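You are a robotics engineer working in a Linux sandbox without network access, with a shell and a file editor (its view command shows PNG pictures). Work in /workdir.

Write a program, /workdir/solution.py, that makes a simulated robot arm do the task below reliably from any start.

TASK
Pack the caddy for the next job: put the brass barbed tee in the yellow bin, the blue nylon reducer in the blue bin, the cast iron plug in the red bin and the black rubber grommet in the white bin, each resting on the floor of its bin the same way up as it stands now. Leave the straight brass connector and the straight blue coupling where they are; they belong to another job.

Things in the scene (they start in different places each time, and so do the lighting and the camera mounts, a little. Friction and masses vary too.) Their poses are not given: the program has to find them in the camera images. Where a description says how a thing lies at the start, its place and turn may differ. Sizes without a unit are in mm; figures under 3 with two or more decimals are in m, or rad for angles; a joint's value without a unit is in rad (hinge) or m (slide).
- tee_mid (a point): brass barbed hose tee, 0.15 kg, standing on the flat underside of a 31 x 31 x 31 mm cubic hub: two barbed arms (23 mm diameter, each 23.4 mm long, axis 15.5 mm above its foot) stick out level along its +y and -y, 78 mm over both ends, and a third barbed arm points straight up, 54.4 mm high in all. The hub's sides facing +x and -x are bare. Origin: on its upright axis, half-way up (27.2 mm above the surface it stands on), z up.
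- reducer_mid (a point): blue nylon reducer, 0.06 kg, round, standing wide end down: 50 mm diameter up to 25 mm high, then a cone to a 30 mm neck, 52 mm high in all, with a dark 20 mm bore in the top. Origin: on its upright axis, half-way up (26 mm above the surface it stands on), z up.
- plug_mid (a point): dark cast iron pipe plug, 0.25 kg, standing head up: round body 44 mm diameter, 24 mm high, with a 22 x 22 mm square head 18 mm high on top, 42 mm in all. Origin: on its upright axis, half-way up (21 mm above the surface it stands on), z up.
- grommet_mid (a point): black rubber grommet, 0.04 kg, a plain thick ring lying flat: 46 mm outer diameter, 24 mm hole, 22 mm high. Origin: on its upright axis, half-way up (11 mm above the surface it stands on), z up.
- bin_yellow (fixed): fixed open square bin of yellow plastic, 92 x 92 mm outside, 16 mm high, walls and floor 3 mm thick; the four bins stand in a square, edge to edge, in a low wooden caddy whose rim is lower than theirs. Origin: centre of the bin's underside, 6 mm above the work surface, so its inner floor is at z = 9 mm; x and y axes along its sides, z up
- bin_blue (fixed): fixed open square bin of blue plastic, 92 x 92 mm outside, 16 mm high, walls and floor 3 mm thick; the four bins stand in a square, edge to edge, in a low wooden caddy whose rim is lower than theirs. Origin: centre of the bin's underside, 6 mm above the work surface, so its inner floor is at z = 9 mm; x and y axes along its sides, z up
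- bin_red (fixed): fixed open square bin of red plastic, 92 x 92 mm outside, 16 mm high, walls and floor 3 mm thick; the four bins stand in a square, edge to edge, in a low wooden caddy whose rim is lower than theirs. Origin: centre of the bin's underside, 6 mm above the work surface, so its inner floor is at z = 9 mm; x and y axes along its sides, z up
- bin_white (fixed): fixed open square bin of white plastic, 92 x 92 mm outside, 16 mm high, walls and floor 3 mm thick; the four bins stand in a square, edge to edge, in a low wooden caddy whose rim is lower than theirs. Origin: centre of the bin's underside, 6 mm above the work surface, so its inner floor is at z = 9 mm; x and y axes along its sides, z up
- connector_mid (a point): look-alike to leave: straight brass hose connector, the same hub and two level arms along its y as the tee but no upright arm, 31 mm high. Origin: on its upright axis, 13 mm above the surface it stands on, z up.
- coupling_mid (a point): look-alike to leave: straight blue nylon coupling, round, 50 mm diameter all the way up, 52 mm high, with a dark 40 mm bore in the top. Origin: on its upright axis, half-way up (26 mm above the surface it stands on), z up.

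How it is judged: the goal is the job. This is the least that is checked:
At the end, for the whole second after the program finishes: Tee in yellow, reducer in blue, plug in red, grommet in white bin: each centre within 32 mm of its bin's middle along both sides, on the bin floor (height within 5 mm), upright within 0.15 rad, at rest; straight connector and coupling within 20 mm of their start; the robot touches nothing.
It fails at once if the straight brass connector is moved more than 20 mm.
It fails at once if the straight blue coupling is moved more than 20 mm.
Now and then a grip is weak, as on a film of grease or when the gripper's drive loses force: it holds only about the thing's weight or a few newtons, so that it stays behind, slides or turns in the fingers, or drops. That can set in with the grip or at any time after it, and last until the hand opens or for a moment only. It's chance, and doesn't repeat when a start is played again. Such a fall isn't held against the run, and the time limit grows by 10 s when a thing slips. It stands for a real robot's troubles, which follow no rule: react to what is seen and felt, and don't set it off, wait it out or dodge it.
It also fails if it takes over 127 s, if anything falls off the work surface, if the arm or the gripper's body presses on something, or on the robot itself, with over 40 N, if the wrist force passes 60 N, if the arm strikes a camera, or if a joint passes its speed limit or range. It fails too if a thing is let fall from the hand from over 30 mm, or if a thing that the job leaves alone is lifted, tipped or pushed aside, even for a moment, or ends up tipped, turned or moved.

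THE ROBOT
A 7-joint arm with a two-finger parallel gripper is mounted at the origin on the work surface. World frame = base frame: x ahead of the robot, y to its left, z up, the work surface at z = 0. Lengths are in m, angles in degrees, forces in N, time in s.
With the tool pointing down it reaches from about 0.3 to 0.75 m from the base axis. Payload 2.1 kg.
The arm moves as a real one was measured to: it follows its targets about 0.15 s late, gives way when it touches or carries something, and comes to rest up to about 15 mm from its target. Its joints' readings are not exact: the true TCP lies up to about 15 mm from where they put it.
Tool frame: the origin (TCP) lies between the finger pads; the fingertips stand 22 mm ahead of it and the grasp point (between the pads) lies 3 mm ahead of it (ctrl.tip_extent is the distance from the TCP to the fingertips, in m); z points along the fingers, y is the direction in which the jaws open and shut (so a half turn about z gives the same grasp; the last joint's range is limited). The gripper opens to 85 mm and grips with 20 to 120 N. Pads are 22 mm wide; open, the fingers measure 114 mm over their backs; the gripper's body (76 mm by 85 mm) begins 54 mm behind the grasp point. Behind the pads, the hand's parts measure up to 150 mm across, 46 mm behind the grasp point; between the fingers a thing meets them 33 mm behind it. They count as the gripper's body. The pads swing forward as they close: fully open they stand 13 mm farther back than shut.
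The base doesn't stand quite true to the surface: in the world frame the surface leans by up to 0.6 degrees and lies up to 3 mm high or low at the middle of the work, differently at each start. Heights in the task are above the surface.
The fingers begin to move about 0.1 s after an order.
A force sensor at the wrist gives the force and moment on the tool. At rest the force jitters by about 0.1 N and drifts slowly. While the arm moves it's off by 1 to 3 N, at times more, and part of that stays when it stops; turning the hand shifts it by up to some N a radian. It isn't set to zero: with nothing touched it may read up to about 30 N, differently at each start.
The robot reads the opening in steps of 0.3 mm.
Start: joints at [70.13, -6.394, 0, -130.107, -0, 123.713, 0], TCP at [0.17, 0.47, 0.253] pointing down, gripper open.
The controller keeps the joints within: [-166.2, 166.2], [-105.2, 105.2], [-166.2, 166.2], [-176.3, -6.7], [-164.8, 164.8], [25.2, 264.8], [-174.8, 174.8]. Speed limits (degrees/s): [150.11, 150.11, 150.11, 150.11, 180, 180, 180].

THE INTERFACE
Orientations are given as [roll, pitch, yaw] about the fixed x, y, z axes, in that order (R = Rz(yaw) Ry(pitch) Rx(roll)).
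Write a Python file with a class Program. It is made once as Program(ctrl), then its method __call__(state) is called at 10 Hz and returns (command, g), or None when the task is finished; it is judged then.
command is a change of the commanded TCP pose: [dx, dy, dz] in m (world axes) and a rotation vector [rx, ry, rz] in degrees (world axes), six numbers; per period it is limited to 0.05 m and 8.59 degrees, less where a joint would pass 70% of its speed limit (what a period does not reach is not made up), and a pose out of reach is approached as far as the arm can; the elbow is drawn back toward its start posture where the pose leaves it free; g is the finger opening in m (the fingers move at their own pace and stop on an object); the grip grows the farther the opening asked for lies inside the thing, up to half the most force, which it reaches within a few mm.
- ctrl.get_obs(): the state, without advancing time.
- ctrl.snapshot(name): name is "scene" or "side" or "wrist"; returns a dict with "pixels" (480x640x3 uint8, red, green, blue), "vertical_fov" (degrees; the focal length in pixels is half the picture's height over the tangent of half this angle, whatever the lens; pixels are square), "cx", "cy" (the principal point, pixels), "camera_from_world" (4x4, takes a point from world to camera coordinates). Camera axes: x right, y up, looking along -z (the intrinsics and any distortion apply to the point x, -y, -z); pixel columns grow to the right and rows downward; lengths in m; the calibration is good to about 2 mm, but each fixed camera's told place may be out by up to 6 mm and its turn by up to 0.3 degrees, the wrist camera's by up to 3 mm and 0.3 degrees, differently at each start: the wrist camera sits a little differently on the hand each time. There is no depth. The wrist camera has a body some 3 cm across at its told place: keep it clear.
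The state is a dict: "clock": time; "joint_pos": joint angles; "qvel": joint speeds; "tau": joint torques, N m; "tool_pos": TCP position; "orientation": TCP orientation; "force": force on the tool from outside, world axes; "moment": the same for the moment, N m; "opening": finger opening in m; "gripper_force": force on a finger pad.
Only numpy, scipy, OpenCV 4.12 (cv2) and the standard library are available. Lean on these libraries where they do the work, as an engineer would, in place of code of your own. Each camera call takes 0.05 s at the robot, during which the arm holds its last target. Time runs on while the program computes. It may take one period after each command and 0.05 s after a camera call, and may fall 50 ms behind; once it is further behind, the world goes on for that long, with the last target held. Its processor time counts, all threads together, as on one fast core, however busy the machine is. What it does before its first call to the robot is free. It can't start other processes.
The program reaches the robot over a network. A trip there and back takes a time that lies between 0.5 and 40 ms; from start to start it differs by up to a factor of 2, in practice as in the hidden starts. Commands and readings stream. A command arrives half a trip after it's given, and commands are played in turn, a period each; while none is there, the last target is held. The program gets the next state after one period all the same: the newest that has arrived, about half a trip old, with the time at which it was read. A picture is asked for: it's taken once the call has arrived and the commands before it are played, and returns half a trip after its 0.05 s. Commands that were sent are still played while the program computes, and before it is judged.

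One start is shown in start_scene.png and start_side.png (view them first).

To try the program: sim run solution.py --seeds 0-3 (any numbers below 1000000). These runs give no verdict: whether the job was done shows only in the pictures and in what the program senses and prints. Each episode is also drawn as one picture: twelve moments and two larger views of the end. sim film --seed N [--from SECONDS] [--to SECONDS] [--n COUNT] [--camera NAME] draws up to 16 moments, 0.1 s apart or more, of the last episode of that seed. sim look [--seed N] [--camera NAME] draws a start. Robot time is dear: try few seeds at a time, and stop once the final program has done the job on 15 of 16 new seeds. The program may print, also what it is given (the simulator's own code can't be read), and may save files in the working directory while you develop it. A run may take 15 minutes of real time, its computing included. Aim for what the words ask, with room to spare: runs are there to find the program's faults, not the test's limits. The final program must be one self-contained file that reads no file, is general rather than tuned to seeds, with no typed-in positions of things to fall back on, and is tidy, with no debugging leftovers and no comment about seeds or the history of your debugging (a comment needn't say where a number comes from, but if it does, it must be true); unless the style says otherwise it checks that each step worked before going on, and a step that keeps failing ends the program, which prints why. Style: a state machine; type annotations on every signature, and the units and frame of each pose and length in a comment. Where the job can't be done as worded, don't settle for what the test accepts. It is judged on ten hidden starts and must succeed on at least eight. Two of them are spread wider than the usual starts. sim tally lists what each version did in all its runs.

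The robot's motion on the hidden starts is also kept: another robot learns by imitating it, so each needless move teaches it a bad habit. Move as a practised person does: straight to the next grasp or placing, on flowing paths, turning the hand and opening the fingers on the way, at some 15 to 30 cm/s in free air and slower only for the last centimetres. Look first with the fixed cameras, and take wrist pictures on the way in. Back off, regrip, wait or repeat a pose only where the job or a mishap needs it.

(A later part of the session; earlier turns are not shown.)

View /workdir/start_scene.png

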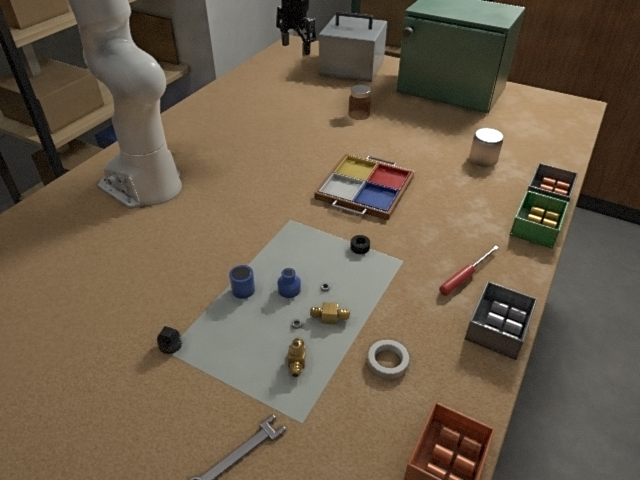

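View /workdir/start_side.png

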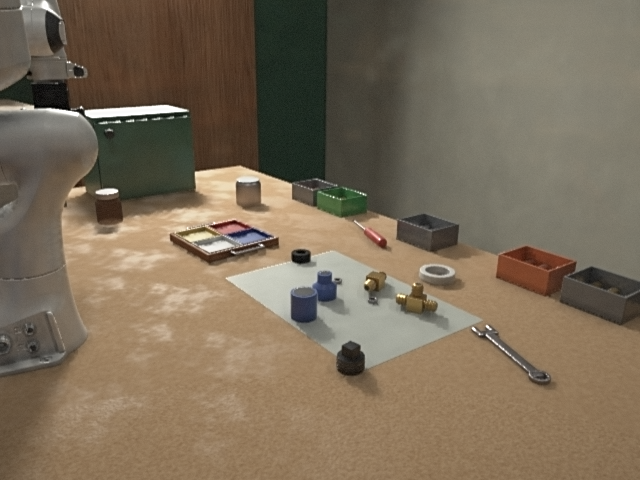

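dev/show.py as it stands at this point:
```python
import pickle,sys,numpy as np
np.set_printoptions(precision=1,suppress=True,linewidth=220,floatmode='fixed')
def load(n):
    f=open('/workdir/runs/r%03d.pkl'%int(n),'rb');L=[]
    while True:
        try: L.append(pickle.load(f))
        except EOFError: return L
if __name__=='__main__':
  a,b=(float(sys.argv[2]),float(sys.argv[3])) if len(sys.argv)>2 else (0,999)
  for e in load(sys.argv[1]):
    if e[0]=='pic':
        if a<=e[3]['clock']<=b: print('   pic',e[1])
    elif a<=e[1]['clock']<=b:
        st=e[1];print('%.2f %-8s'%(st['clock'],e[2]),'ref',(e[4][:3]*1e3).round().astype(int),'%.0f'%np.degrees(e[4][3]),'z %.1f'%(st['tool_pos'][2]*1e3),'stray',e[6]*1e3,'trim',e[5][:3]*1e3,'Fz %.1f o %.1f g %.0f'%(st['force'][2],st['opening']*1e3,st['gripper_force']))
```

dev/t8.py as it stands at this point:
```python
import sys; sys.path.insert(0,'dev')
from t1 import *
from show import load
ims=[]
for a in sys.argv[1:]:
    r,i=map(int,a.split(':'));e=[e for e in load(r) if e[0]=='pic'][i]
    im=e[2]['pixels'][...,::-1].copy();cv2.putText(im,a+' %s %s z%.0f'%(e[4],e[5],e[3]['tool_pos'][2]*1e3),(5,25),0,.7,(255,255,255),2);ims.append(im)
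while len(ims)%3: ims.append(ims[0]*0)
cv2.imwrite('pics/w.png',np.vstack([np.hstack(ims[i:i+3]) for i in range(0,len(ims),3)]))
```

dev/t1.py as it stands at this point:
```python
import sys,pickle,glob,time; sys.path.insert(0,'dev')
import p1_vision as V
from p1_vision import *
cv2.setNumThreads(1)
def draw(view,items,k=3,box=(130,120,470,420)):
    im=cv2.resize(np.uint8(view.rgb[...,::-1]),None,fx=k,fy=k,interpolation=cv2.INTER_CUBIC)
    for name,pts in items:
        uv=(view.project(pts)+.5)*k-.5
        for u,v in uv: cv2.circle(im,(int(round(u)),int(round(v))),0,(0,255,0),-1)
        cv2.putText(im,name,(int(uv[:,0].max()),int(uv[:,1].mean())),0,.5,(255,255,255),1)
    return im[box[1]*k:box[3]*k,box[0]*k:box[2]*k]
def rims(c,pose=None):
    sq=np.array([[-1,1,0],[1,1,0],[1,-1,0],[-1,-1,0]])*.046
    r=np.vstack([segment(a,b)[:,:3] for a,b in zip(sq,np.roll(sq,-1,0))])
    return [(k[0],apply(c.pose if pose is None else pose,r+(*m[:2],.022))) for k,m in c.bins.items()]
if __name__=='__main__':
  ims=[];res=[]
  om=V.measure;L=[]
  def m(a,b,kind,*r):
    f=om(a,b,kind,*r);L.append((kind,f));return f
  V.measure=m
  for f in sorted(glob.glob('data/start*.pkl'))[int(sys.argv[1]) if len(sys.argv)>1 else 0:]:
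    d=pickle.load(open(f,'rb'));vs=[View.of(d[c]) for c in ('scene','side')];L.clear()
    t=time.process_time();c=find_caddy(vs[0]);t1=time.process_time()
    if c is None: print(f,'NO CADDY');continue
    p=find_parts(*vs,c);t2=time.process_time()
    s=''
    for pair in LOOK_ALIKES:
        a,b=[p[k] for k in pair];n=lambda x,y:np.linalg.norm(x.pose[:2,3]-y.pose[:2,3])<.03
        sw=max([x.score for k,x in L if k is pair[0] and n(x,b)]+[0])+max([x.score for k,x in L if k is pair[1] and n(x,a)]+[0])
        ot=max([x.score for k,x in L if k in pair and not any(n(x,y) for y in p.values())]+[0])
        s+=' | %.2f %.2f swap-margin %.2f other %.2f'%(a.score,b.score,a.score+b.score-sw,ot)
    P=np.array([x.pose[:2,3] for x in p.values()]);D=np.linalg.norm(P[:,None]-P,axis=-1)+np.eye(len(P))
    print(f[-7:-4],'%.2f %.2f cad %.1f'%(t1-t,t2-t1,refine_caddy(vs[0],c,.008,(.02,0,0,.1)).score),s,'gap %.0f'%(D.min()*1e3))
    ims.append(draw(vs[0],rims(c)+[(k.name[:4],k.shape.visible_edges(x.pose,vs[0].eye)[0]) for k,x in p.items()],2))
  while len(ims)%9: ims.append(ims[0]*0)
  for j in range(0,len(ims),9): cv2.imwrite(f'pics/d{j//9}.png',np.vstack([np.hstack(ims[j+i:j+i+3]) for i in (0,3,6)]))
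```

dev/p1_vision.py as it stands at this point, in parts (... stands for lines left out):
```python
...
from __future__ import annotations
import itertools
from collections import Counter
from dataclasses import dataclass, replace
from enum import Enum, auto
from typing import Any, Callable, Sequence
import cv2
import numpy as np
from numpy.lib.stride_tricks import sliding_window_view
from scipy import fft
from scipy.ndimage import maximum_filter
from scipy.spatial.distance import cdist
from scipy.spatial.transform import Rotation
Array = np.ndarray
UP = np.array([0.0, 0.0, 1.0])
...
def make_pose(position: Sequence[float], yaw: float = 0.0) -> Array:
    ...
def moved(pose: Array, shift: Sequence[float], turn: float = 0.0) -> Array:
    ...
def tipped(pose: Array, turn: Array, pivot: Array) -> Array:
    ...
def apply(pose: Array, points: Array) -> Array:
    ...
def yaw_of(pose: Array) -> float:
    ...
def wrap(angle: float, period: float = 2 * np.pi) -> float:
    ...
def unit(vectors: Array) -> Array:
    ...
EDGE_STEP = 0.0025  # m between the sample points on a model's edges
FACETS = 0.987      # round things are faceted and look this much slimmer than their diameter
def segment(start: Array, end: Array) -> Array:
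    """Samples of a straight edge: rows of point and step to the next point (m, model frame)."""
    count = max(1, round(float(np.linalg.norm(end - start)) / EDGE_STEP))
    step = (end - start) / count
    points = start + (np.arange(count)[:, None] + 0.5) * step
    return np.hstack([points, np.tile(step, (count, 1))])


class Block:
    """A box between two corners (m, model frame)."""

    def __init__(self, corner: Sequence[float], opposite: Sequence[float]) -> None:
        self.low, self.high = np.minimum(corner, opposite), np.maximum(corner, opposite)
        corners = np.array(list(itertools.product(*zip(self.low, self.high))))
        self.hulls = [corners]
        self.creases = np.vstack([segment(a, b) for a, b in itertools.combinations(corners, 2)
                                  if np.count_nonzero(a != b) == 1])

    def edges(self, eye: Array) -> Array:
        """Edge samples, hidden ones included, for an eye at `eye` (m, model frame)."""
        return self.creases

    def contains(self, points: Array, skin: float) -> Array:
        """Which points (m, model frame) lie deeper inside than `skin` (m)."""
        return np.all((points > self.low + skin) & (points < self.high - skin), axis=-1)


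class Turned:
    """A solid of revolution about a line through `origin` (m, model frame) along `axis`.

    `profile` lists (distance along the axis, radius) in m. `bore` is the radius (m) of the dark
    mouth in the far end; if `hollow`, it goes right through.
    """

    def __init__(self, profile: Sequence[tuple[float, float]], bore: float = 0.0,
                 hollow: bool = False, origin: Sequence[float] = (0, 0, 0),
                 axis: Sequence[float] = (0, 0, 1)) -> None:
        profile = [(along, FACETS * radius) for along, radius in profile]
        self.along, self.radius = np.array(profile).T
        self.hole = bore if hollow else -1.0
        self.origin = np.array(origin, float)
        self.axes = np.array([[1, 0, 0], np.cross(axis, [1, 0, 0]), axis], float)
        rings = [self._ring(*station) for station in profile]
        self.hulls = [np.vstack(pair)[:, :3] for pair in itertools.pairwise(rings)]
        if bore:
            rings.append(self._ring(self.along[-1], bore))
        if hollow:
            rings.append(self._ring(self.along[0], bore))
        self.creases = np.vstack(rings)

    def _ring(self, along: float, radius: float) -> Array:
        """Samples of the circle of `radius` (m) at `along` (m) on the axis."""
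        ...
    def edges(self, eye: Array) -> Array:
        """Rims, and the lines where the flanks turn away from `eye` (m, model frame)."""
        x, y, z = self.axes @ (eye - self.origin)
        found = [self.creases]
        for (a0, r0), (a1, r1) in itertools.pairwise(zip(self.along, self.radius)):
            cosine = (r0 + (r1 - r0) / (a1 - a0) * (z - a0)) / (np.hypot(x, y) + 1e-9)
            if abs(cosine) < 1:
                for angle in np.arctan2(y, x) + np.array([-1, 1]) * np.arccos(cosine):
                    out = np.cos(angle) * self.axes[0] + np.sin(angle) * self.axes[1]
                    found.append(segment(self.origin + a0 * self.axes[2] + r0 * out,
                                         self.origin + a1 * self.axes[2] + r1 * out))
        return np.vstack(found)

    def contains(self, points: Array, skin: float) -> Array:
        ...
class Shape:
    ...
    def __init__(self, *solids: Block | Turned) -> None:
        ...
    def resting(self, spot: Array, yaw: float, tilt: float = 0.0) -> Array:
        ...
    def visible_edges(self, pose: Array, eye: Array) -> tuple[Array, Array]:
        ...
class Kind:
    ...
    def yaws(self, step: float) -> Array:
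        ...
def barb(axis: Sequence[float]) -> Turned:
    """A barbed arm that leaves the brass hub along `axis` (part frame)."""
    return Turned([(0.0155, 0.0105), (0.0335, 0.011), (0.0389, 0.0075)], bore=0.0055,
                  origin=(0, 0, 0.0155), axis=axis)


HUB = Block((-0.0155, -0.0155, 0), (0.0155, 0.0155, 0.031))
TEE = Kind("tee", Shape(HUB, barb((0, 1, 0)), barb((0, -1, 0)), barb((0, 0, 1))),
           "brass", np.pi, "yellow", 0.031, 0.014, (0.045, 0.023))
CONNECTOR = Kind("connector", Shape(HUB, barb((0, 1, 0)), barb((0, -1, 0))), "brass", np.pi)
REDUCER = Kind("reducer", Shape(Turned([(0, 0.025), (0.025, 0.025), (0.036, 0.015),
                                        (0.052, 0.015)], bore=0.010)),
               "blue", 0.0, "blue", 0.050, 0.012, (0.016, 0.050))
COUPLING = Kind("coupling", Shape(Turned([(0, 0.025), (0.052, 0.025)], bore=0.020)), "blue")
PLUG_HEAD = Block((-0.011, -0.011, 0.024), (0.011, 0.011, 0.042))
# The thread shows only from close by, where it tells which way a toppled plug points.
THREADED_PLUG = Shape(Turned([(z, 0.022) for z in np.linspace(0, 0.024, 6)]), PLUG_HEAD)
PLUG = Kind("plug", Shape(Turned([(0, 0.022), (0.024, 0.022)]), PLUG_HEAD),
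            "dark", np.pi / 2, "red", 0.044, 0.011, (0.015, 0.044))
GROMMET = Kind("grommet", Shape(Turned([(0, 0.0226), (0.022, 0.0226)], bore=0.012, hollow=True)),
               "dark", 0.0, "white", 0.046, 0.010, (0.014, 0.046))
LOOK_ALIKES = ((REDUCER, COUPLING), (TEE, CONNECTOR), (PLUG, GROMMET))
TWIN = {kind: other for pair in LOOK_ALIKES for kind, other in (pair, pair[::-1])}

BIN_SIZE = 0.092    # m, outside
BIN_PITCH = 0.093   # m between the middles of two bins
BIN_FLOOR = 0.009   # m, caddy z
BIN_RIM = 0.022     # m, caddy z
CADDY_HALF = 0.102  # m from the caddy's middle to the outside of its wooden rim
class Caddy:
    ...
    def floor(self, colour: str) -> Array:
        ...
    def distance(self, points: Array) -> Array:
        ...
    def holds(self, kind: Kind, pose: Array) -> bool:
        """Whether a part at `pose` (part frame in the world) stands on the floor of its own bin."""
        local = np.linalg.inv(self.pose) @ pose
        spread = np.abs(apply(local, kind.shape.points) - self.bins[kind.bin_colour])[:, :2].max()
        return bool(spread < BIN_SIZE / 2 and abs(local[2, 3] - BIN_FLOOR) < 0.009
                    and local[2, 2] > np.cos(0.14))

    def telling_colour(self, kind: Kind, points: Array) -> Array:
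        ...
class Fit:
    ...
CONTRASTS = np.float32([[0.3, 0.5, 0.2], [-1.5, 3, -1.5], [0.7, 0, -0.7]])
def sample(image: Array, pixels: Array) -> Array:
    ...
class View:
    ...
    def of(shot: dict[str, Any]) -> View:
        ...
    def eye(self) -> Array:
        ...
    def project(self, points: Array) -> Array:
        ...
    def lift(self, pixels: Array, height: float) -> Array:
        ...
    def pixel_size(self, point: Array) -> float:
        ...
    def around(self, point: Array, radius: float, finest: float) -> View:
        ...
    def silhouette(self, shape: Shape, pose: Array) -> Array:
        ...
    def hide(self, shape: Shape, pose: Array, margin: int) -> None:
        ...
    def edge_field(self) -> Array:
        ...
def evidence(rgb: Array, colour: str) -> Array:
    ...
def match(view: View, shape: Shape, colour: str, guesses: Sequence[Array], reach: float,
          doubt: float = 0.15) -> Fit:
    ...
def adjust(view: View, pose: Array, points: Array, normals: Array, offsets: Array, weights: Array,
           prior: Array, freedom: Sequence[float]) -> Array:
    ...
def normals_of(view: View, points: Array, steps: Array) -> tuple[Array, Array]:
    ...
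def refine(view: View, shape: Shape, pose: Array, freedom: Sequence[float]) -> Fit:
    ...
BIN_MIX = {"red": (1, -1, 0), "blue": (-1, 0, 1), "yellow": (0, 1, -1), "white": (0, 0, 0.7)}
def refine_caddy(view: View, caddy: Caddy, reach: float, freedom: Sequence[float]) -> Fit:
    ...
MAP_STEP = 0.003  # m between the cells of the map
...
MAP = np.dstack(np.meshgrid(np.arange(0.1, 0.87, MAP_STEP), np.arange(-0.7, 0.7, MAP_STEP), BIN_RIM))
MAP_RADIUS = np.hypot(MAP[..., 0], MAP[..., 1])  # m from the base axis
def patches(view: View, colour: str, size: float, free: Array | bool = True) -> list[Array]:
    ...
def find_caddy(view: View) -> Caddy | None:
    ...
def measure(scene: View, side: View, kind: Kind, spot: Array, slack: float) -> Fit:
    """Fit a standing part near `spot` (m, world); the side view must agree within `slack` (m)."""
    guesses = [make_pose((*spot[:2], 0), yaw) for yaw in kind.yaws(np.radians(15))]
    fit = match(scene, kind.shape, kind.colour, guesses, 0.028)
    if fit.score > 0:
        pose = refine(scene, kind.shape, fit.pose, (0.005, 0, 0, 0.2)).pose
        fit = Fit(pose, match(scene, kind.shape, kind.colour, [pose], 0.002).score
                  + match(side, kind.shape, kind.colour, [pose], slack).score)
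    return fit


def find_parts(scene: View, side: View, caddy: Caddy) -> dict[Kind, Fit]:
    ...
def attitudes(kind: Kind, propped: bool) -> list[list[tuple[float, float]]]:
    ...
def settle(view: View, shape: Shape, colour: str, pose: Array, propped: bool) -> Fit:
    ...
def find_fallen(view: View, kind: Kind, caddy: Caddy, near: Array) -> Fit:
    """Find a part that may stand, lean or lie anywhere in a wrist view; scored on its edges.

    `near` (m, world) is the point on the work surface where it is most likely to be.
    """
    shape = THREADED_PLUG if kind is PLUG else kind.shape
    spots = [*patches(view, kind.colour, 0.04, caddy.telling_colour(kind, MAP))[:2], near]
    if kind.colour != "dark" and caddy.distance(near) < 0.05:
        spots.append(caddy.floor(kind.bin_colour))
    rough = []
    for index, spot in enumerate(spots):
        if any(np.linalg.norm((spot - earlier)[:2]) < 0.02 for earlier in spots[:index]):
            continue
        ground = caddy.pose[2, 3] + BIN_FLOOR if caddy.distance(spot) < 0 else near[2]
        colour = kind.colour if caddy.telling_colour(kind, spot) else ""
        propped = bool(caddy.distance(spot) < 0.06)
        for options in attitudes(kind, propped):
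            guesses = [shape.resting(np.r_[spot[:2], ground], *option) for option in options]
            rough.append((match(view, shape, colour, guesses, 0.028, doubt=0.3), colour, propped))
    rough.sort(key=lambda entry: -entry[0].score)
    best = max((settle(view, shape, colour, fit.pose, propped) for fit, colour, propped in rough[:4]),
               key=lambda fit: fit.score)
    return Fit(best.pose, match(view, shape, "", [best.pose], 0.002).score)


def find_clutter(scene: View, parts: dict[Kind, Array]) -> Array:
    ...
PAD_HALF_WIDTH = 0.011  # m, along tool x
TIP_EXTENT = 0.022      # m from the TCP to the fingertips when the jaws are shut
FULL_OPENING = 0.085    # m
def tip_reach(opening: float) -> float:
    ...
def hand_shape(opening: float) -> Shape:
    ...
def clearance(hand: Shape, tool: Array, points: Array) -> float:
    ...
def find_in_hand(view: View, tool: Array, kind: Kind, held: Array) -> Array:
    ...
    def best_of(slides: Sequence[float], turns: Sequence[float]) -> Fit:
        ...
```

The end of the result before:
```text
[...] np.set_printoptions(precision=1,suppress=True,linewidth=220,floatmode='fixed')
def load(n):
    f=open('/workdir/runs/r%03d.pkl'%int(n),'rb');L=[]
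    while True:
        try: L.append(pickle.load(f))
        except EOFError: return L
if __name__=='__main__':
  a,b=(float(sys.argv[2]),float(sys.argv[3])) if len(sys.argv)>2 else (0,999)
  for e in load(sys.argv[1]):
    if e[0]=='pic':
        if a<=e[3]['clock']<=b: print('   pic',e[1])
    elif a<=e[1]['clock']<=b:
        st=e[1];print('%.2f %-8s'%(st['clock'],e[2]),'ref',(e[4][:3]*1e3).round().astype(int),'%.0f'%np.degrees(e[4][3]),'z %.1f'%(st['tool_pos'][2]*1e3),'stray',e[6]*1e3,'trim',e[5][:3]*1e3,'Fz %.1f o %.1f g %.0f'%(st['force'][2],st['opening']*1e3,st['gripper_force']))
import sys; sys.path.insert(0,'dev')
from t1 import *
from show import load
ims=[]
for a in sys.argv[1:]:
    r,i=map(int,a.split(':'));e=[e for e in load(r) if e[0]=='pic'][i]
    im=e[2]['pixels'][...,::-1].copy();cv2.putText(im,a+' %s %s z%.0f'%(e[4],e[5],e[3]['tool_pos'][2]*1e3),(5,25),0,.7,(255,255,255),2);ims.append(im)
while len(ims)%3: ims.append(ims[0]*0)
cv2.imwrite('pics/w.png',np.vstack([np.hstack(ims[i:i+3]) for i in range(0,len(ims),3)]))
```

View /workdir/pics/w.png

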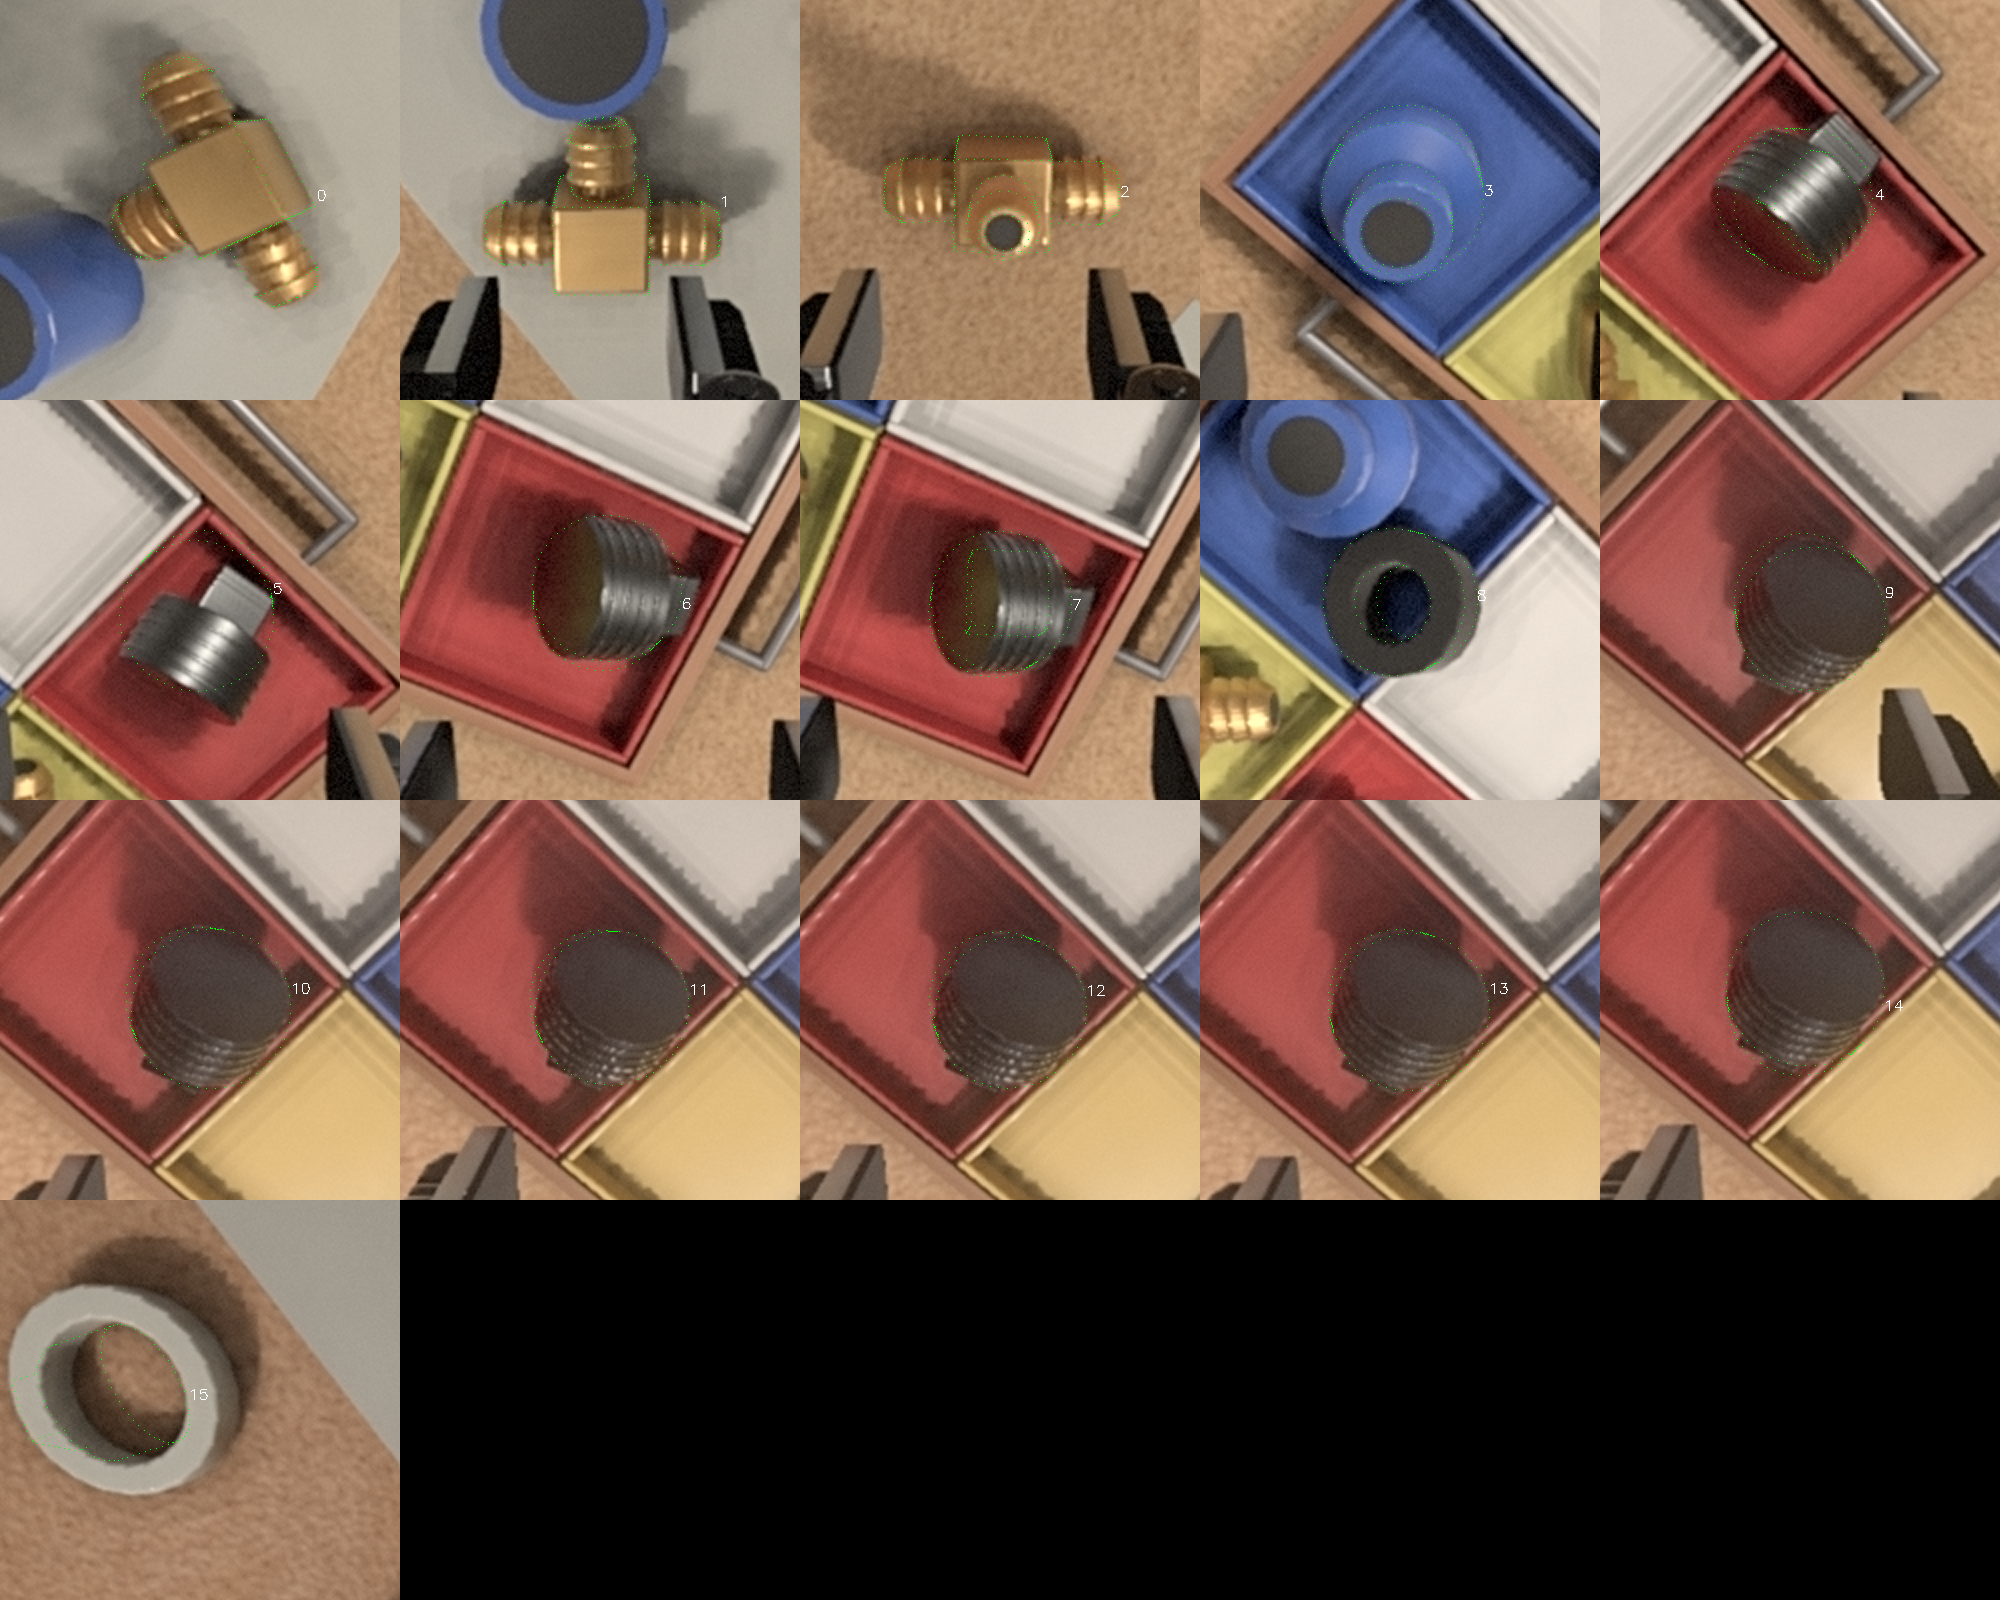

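```bash
cd /workdir && cat > dev/t13.py <<'E'
import sys; sys.path.insert(0,'dev')
from t1 import *
from show import load
K={k.name:k for p in LOOK_ALIKES for k in p};ims=[]
cases=[]
for n in (8,9,3):
  L=load(n)
  for i,e in enumerate(L):
    if e[0]!='pic' or e[1]!='wrist' or e[4]!='SEARCH': continue
    v=View.of(e[2]);tool=v.camera@np.linalg.inv(e[10]);v.hide(hand_shape(e[3]['opening']),tool,8);k=K[e[5]]
    for q,p in e[6].items(): v.hide(K[q].shape,p,4)
    s=[x for x in L[:i] if x[0]=='tick'][-1][4];near=s[:3]-(.14 if s[2]<.19 else .195)*UP
    c=Caddy(e[7],e[8])
    if c.distance(near)<0: c.pose=refine_caddy(v,c,.02,(.015,.002,0,.04)).pose
    cases.append((v,k,c,near))
if __name__=='__main__':
  for j in (4,5,6,7,9,11,15):
    v,k,c,near=cases[j]
    spots=[*patches(v,k.colour,.04)[:2],near];print(j,(np.array(spots)*1e3).round().tolist())
    spot=min(spots[:2] if j!=15 else [near],key=lambda s:np.linalg.norm(s-near))
    g=c.pose[2,3]+BIN_FLOOR if c.distance(spot)<0 else near[2]
    for col in ('','dark'):
      R=[]
      for tilt in (0,.35,np.pi/2,2.1,2.5,2.85,np.pi):
        gs=[tipped(p,p[:3,2]*r,p[:3,3]) for y in np.linspace(0,2*np.pi,1+round(23*np.sin(tilt)),False) for p in [k.shape.resting(np.r_[spot[:2],g],y,tilt)] for r in ((0,.78) if tilt else np.arange(6)*.26)]
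        f=match(v,k.shape,col,gs,.028,.3);f2=settle(v,k.shape,col,f.pose,True);R.append(f2)
        print('  %.0f:%.2f>%.0f:%.2f'%(np.degrees(tilt),f.score,np.degrees(np.arccos(min(1,f2.pose[2,2]))),f2.score),end='')
      print()
      f=max(R,key=lambda f:f.score)
      u=np.clip(v.project(apply(f.pose,k.shape.middle)),(70,70),(570,410)).astype(int)
      ims.append(draw(v,[('%d'%j,k.shape.visible_edges(f.pose,v.eye)[0])],3,(u[0]-66,u[1]-66,u[0]+66,u[1]+66)))
  while len(ims)%4: ims.append(ims[0]*0)
  cv2.imwrite('pics/w.png',np.vstack([np.hstack(ims[i:i+4]) for i in range(0,len(ims),4)]))
E
sed -i 's/for u,v in uv: cv2.circle(im,(int(round(u)),int(round(v))),0,/for u,v in uv: cv2.circle(im,(int(round(u)),int(round(v))),1,/' dev/t1.py
export OMP_NUM_THREADS=1 OPENBLAS_NUM_THREADS=1; python dev/t13.py
```

View /workdir/pics/w.png

```text
4 [[532.0, 335.0, 22.0], [439.0, 170.0, 22.0], [535.0, 309.0, 1.0]]
  0:0.30>4:0.33  20:0.30>20:0.35  90:0.17>88:0.24  120:0.28>120:0.32  143:0.22>144:0.19  163:0.20>163:0.17  180:0.23>179:0.22
  0:0.02>17:0.17  20:0.18>20:0.14  90:0.04>94:0.02  120:0.18>120:0.11  143:-0.04>154:-0.10  163:-0.01>152:-0.13  180:-0.04>169:-0.00
5 [[523.0, 320.0, 22.0], [427.0, 368.0, 22.0], [513.0, 343.0, 1.0]]
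  0:0.06>2:0.10  20:0.13>13:0.21  90:0.21>95:0.20  120:0.29>112:0.41  143:0.23>133:0.22  163:0.22>169:0.27  180:0.17>167:0.26
  0:-0.13>2:-0.14  20:-0.03>21:-0.07  90:0.01>95:-0.02  120:0.18>112:0.28  143:-0.03>129:-0.08  163:-0.05>158:-0.11  180:-0.09>179:-0.12
6 [[532.0, 338.0, 22.0], [499.0, 152.0, 22.0], [527.0, 334.0, 1.0]]
  0:0.23>12:0.33  20:0.22>21:0.25  90:0.15>100:0.17  120:0.29>120:0.35  143:0.32>143:0.31  163:0.30>153:0.31  180:0.24>169:0.32
  0:0.18>13:0.16  20:0.12>32:0.15  90:0.07>97:-0.06  120:0.18>120:0.10  143:0.18>139:0.02  163:0.19>153:0.14  180:0.07>169:0.10
7 [[532.0, 335.0, 22.0], [442.0, 167.0, 22.0], [523.0, 328.0, 1.0]]
  0:0.21>16:0.36  20:0.22>16:0.33  90:0.18>96:0.21  120:0.25>121:0.41  143:0.31>147:0.36  163:0.35>152:0.34  180:0.25>168:0.35
  0:0.11>13:0.08  20:0.07>31:0.15  90:0.06>97:-0.09  120:0.13>121:0.15  143:0.17>149:0.07  163:0.20>153:0.12  180:0.03>168:0.11
9 [[646.0, 185.0, 22.0], [613.0, 92.0, 22.0], [663.0, 152.0, 5.0]]
  0:-0.05>4:-0.01  20:-0.03>38:0.06  90:0.00>86:0.03  120:0.17>121:0.25  143:0.24>144:0.25  163:0.23>166:0.24  180:0.12>166:0.24
  0:0.25>4:-0.03  20:0.28>21:0.19  90:0.35>83:0.18  120:0.53>120:0.38  143:0.58>144:0.39  163:0.56>164:0.40  180:0.45>166:0.41
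11 [[649.0, 182.0, 22.0], [607.0, 95.0, 22.0], [638.0, 199.0, 5.0]]
  0:-0.07>2:0.02  20:-0.01>21:0.02  90:-0.03>88:-0.06  120:0.22>119:0.27  143:0.22>151:0.32  163:0.31>161:0.32  180:0.19>169:0.34
  0:0.27>2:0.18  20:0.32>21:0.29  90:0.35>103:0.16  120:0.57>119:0.34  143:0.55>151:0.45  163:0.65>170:0.38  180:0.55>169:0.47
15 [[700.0, -49.0, 22.0], [766.0, -187.0, 22.0], [635.0, -31.0, 5.0]]
  0:-0.27>7:-0.20  20:-0.25>8:-0.21  90:-0.17>91:-0.09  120:-0.20>132:-0.20  143:-0.13>154:-0.11  163:-0.06>168:-0.04  180:-0.09>169:0.03
  0:-0.22>12:-0.20  20:-0.19>13:-0.22  90:-0.13>91:-0.11  120:-0.13>131:-0.21  143:-0.06>154:-0.08  163:0.00>170:-0.07  180:-0.02>169:0.04
```

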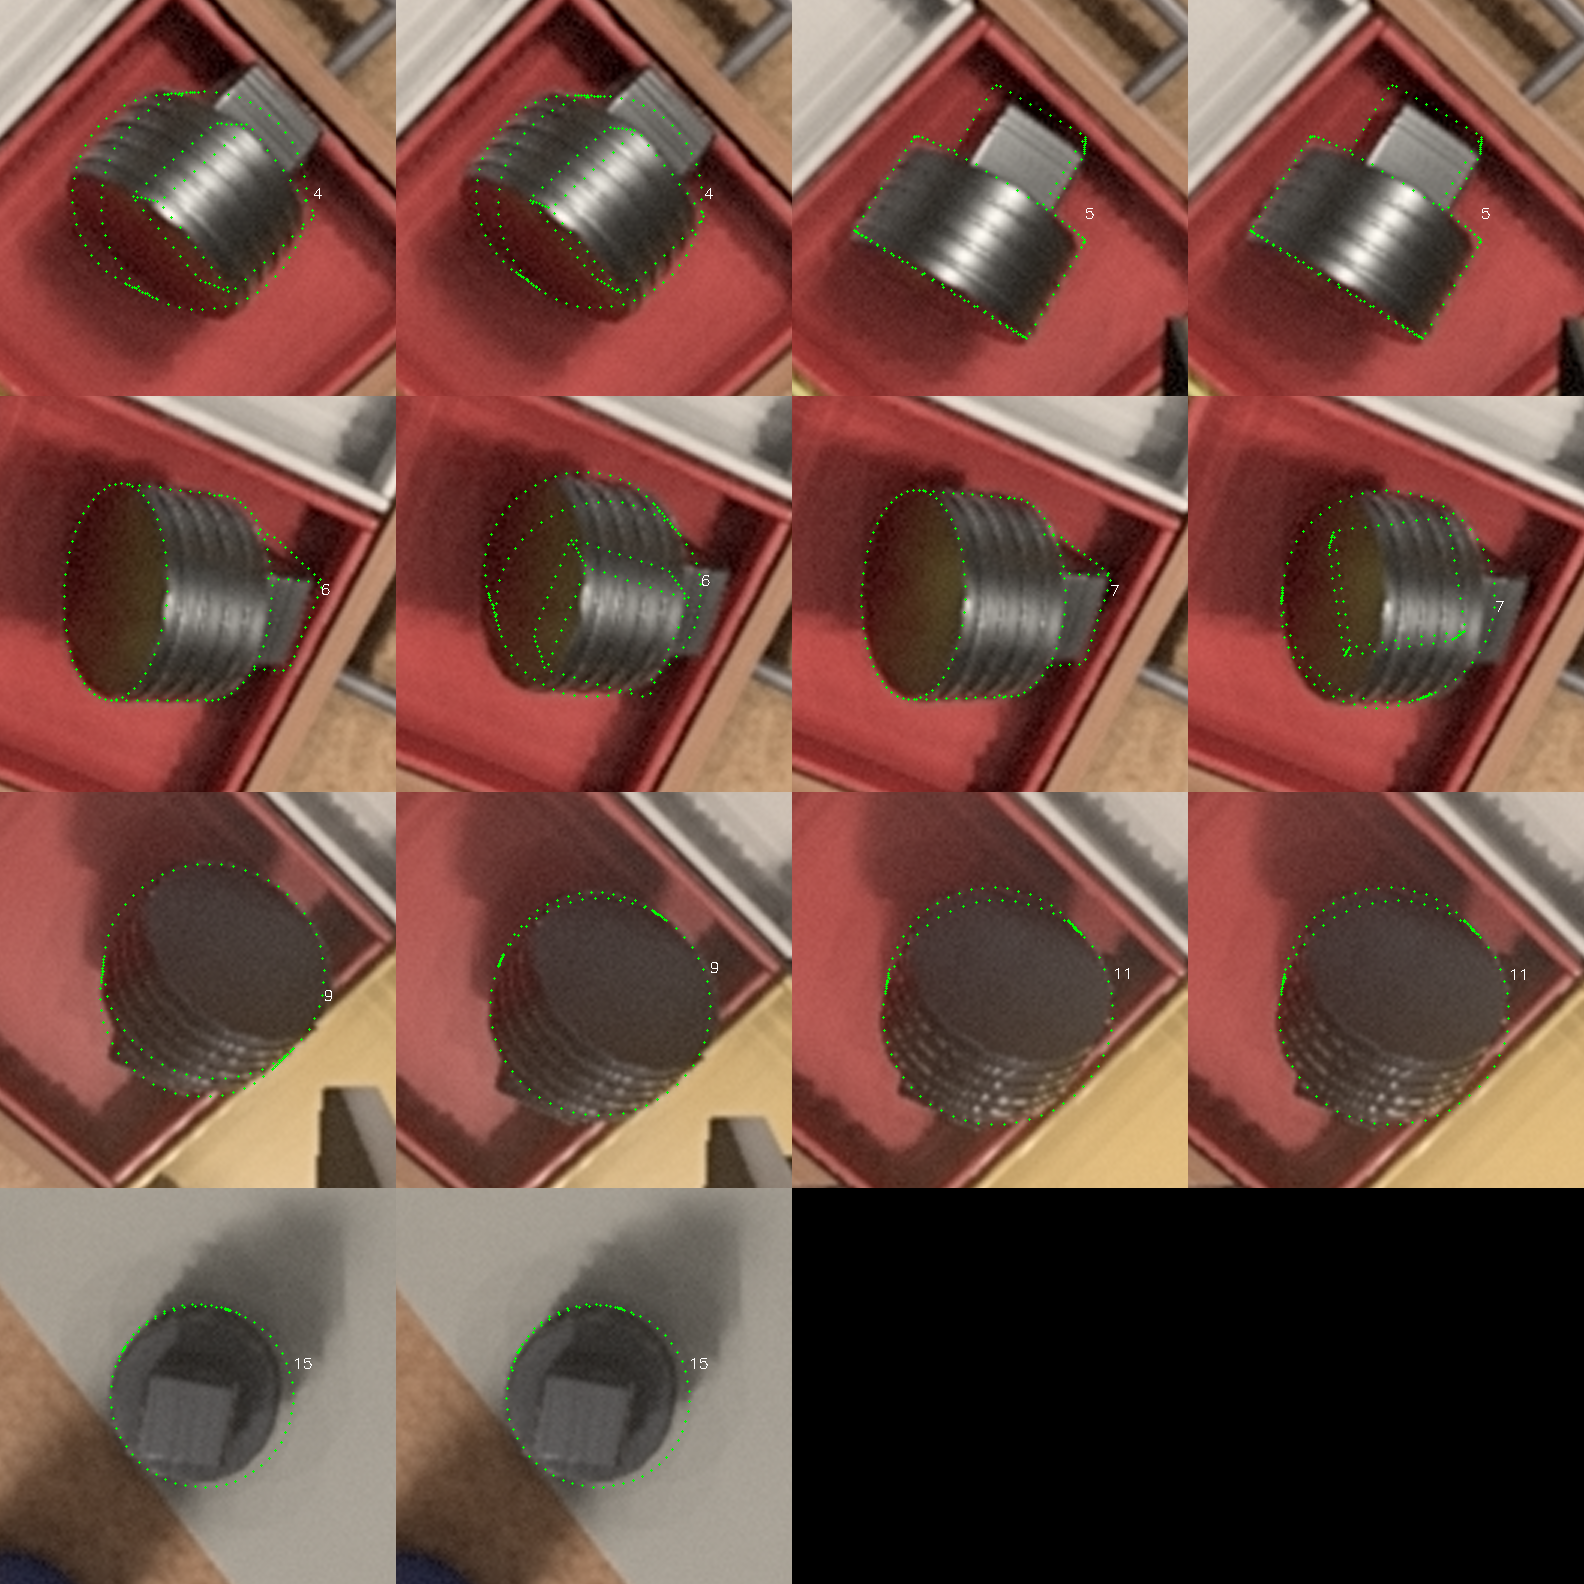

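```bash
cd /workdir && python - <<'E'
s=open('dev/p1_vision.py').read()
s=s.replace('''    mouth in the far end; if `hollow`, it goes right through.
    """
''','''    mouth in the far end; if `hollow`, it goes right through. `thread` lists the distances (m)
    along the axis of grooves around it.
    """
''')
s=s.replace('''                 axis: Sequence[float] = (0, 0, 1)) -> None:
        profile =''','''                 axis: Sequence[float] = (0, 0, 1), thread: Sequence[float] = ()) -> None:
        profile =''')
s=s.replace('''        self.creases = np.vstack(rings)

''','''        self.creases = np.vstack(rings)
        self.grooves = [self._ring(along, self.radius[0]) for along in thread]

''')
s=s.replace('''        found = [self.creases]
''','''        found = [self.creases]
        for groove in self.grooves:  # they run together where the flank is seen at a slant
            outward = unit(np.cross(groove[:, 3:], self.axes[2]))
            found.append(groove[(outward * unit(eye - groove[:, :3])).sum(axis=1) > 0.4])
''')
s=s.replace("Shape(Turned([(z, 0.022) for z in np.linspace(0, 0.024, 6)]), PLUG_HEAD)","Shape(Turned([(0, 0.022), (0.024, 0.022)], thread=np.arange(1, 5) * 0.0048), PLUG_HEAD)")
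open('dev/p1_vision.py','w').write(s)
s=open('dev/t13.py').read()
s=s.replace("if j!=15 else [near]","").replace("for col in ('','dark'):","for dbt in (.15,.3):\n      col='';sh=THREADED_PLUG").replace("k.shape","sh").replace(".028,.3)",".028,dbt)").replace("R.append(f2)","f2=Fit(f2.pose,match(v,sh,'',[f2.pose],.002,dbt).score);R.append(f2)")
open('dev/t13.py','w').write(s)
E
export OMP_NUM_THREADS=1 OPENBLAS_NUM_THREADS=1; python dev/t13.py
```

View /workdir/pics/w.png

```text
4 [[532.0, 335.0, 22.0], [439.0, 170.0, 22.0], [535.0, 309.0, 1.0]]
  0:0.57>4:0.60  20:0.57>20:0.62  90:0.43>81:0.49  120:0.55>120:0.53  143:0.51>143:0.54  163:0.41>153:0.42  180:0.40>179:0.37
  0:0.30>4:0.33  20:0.30>20:0.35  90:0.07>81:0.13  120:0.23>120:0.21  143:0.22>132:0.20  163:0.20>163:0.17  180:0.23>179:0.22
5 [[523.0, 320.0, 22.0], [427.0, 368.0, 22.0], [513.0, 343.0, 1.0]]
  0:0.33>2:0.38  20:0.55>19:0.62  90:0.58>95:0.60  120:0.54>122:0.57  143:0.49>153:0.51  163:0.56>162:0.58  180:0.34>163:0.55
  0:0.06>2:0.10  20:0.20>19:0.29  90:0.23>95:0.25  120:0.23>122:0.26  143:0.23>130:0.27  163:0.30>162:0.33  180:0.17>163:0.28
6 [[532.0, 338.0, 22.0], [499.0, 152.0, 22.0], [527.0, 334.0, 1.0]]
  0:0.50>12:0.56  20:0.55>21:0.59  90:0.43>104:0.91  120:0.56>127:0.69  143:0.65>131:0.65  163:0.52>162:0.65  180:0.41>169:0.47
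  0:0.23>12:0.24  20:0.22>21:0.25  90:0.10>93:0.17  120:0.24>127:0.37  143:0.38>131:0.34  163:0.30>153:0.31  180:0.24>169:0.32
7 [[532.0, 335.0, 22.0], [442.0, 167.0, 22.0], [523.0, 328.0, 1.0]]
  0:0.49>18:0.65  20:0.56>21:0.62  90:0.45>83:0.44  120:0.61>127:0.73  143:0.64>131:0.69  163:0.57>153:0.56  180:0.42>168:0.50
  0:0.21>18:0.33  20:0.22>18:0.31  90:0.08>83:0.08  120:0.29>127:0.41  143:0.36>131:0.38  163:0.35>152:0.34  180:0.25>168:0.35
9 [[646.0, 185.0, 22.0], [613.0, 92.0, 22.0], [663.0, 152.0, 5.0]]
  0:0.23>4:0.27  20:0.22>38:0.34  90:0.24>89:0.44  120:0.30>112:0.29  143:0.41>144:0.42  163:0.39>166:0.40  180:0.29>165:0.36
  0:-0.05>4:-0.01  20:-0.03>38:0.06  90:-0.08>89:0.13  120:0.01>112:-0.01  143:0.24>144:0.25  163:0.23>166:0.24  180:0.12>165:0.12
11 [[649.0, 182.0, 22.0], [607.0, 95.0, 22.0], [638.0, 199.0, 5.0]]
  0:0.20>2:0.29  20:0.30>23:0.34  90:0.22>82:0.41  120:0.36>122:0.36  143:0.42>151:0.46  163:0.47>161:0.48  180:0.36>169:0.50
  0:-0.07>2:0.02  20:-0.01>21:0.02  90:-0.10>82:0.12  120:0.05>122:0.07  143:0.22>151:0.32  163:0.31>161:0.32  180:0.19>169:0.34
15 [[700.0, -49.0, 22.0], [766.0, -187.0, 22.0], [635.0, -31.0, 5.0]]
  0:-0.04>3:-0.02  20:-0.04>20:-0.04  90:-0.07>91:-0.00  120:-0.07>135:-0.03  143:0.04>144:0.06  163:0.05>174:0.07  180:0.08>180:0.07
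  0:-0.32>3:-0.29  20:-0.24>20:-0.28  90:-0.36>91:-0.33  120:-0.39>141:-0.12  143:-0.14>155:-0.09  163:-0.11>174:-0.10  180:-0.09>180:-0.11
```

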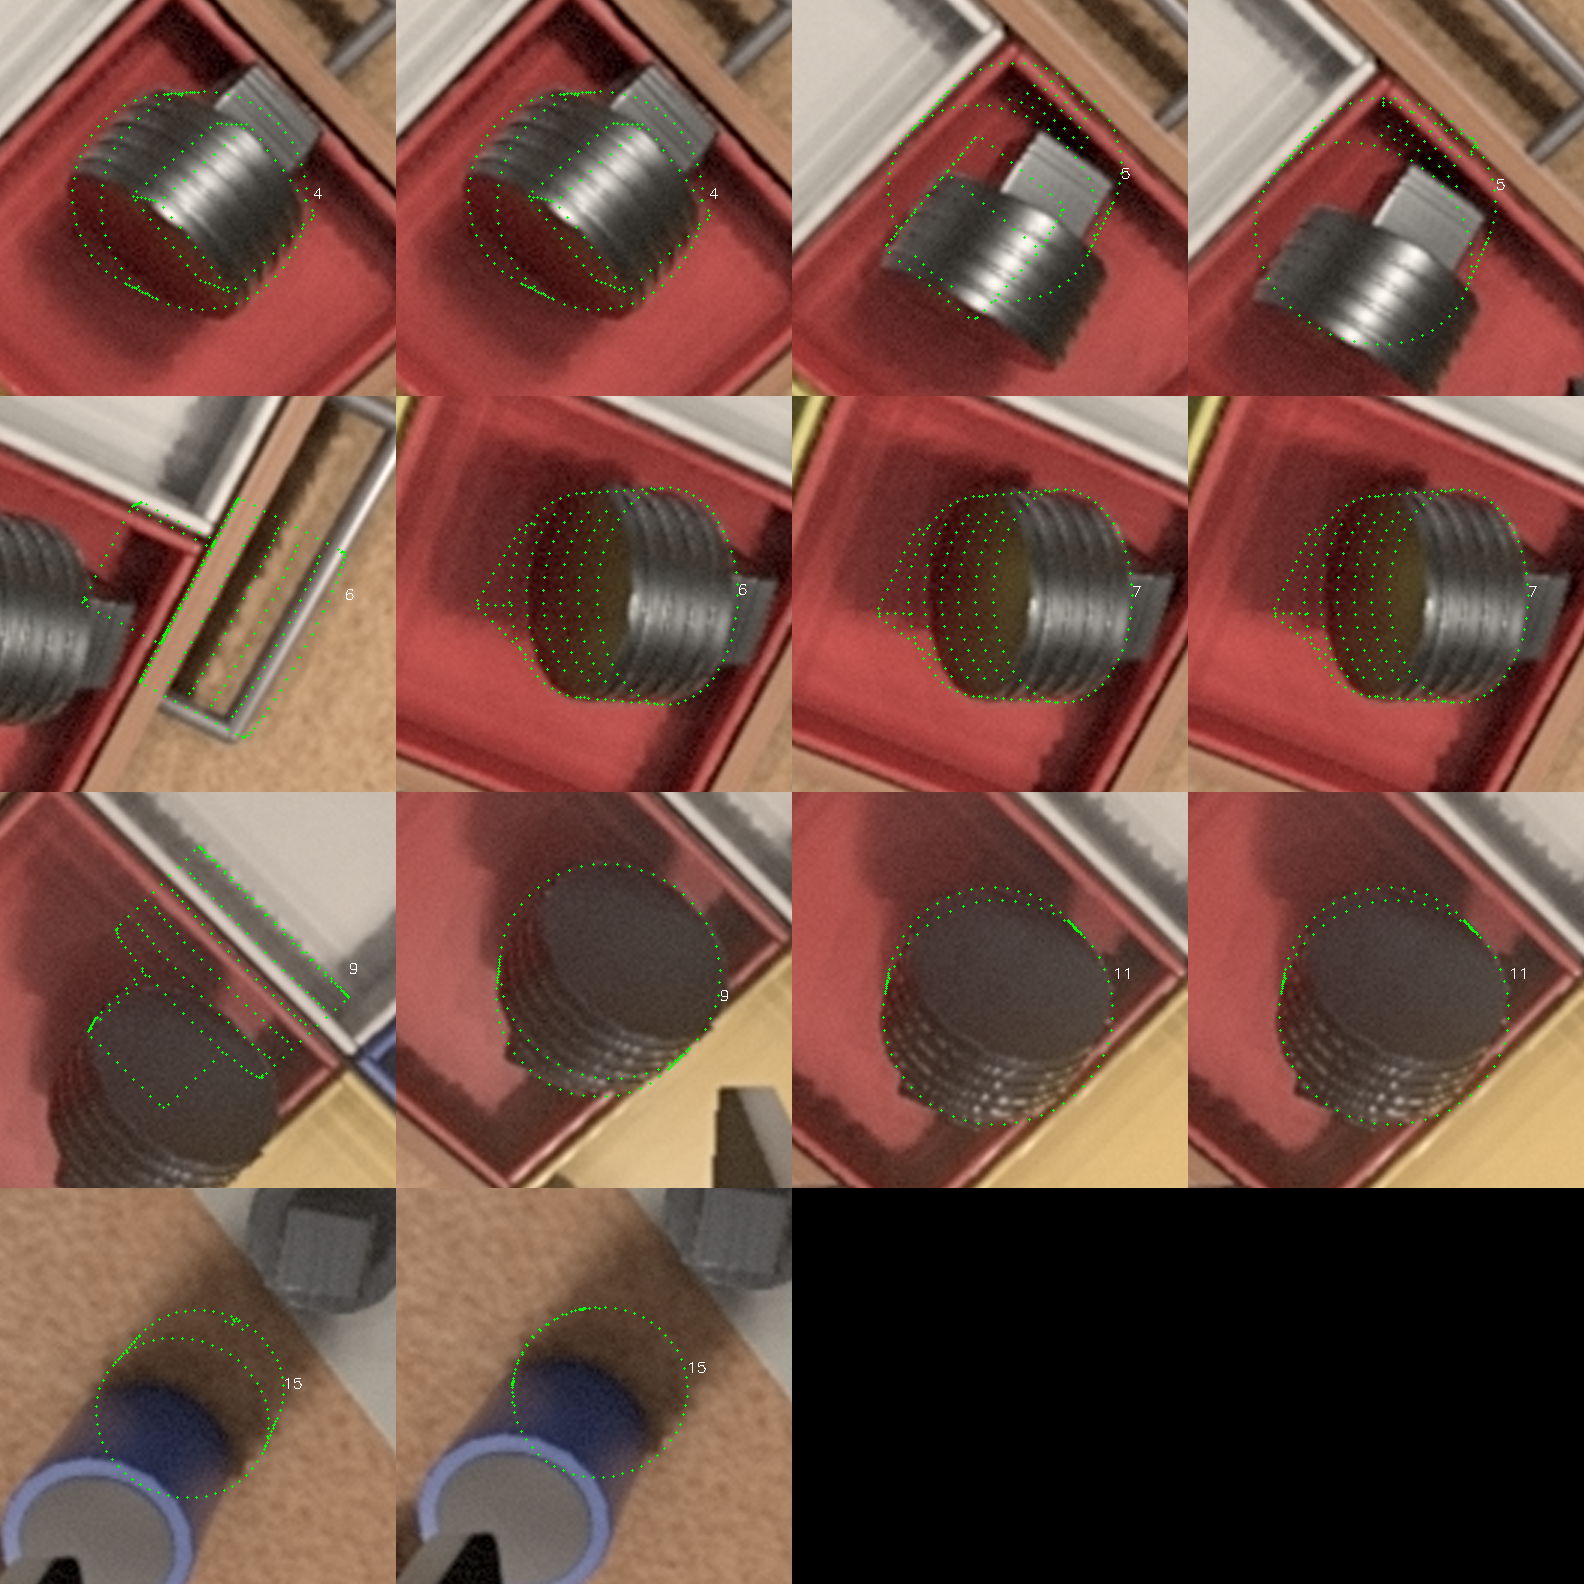

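```bash
cd /workdir && python - <<'E'
s=open('dev/p1_vision.py').read()
s=s.replace(''' `thread` lists the distances (m)
    along the axis of grooves around it.
''','\n')
s=s.replace(", thread: Sequence[float] = ()) -> None:",") -> None:")
s=s.replace("        self.grooves = [self._ring(along, self.radius[0]) for along in thread]\n","")
a=s.index("        for groove in self.grooves");b=s.index("        for (a0, r0), (a1, r1)");s=s[:a]+s[b:]
a=s.index("PLUG_HEAD = Block");b=s.index("GROMMET = Kind")
s=s[:a]+'''PLUG = Kind("plug", Shape(Turned([(0, 0.022), (0.024, 0.022)]),
                          Block((-0.011, -0.011, 0.024), (0.011, 0.011, 0.042))),
            "dark", np.pi / 2, "red", 0.044, 0.011, (0.015, 0.044))
'''+s[b:]
s=s.replace("THREADED_PLUG if kind is PLUG else kind.shape","kind.shape")
open('dev/p1_vision.py','w').write(s)
E
cat > dev/t14.py <<'E'
import sys; sys.path.insert(0,'dev')
from t13 import *
def agree(view,shape,pose,fin=.0007):
    mid=apply(pose,shape.middle);p=view.around(mid,1.3*shape.radius+.005,fin)
    pts,st=shape.visible_edges(pose,p.eye);px=p.project(pts);run=p.project(pts+st)-px;tw=2*np.arctan2(run[:,1],run[:,0]);ln=np.linalg.norm(run,axis=1)
    n=unit(np.c_[-run[:,1],run[:,0]]);F=p.edge_field()
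    f=sample(F,px[:,None]+np.array([-1,0,1])[:,None]*n[:,None]);a=(-(f[...,0]*np.cos(tw)[:,None]+f[...,1]*np.sin(tw)[:,None])).max(1)
    return (a*ln).sum()/ln.sum()
for j in (4,5,6,7,9,11,15):
    v,k,c,near=cases[j];sh=k.shape
    spot=patches(v,k.colour,.04)[0]
    g=c.pose[2,3]+BIN_FLOOR if c.distance(spot)<0 else near[2]
    R=[];print(j,end='')
    for tilt in (0,.35,np.pi/2,2.1,2.5,np.pi):
        gs=[tipped(p,p[:3,2]*r,p[:3,3]) for y in np.linspace(0,2*np.pi,1+round(23*np.sin(tilt)),False) for p in [sh.resting(np.r_[spot[:2],g],y,tilt)] for r in ((0,.78) if tilt else np.arange(6)*.26)]
        f=match(v,sh,'',gs,.02,.3);f2=settle(v,sh,'',f.pose,j!=15);a=agree(v,sh,f2.pose);R.append(Fit(f2.pose,a))
        print('  %.0f: %.2f %.2f %.2f'%(np.degrees(np.arccos(min(1,f2.pose[2,2]))),f2.score,refine(v,sh,f2.pose,(.002,.002,0,.05)).score,a),end='')
    print()
E
export OMP_NUM_THREADS=1 OPENBLAS_NUM_THREADS=1; python dev/t14.py
```

```text
4  3: 0.33 0.51 0.47  20: 0.33 0.48 0.47  88: 0.25 0.60 0.50  120: 0.32 0.90 0.63  140: 0.22 0.53 0.44  178: 0.23 0.71 0.46
5  3: 0.09 0.44 0.31  10: 0.18 0.37 0.42  95: 0.21 0.51 0.40  114: 0.42 0.55 0.64  132: 0.23 0.45 0.37  170: 0.26 0.57 0.46
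6  12: 0.32 0.51 0.44  22: 0.21 0.54 0.39  97: 0.20 0.52 0.39  120: 0.35 0.74 0.62  141: 0.30 0.56 0.54  168: 0.31 0.64 0.61
7  14: 0.33 0.45 0.41  16: 0.29 0.45 0.42  96: 0.21 0.55 0.41  121: 0.41 0.87 0.65  147: 0.36 0.63 0.64  168: 0.35 0.69 0.62
9  1: 0.00 0.42 0.30  38: 0.07 0.51 0.33  103: 0.04 0.59 0.34  119: 0.24 0.74 0.48  144: 0.26 0.70 0.52  176: 0.14 0.62 0.40
11  2: 0.02 0.42 0.27  21: 0.01 0.43 0.29  89: -0.08 0.35 0.20  119: 0.27 0.81 0.49  151: 0.32 0.76 0.59  169: 0.34 0.78 0.55
15  0: -0.32 0.28 0.09  20: -0.28 0.25 0.10  90: -0.07 0.40 0.18  120: -0.20 0.29 0.12  143: -0.13 0.27 0.14  180: -0.11 0.33 0.16
```

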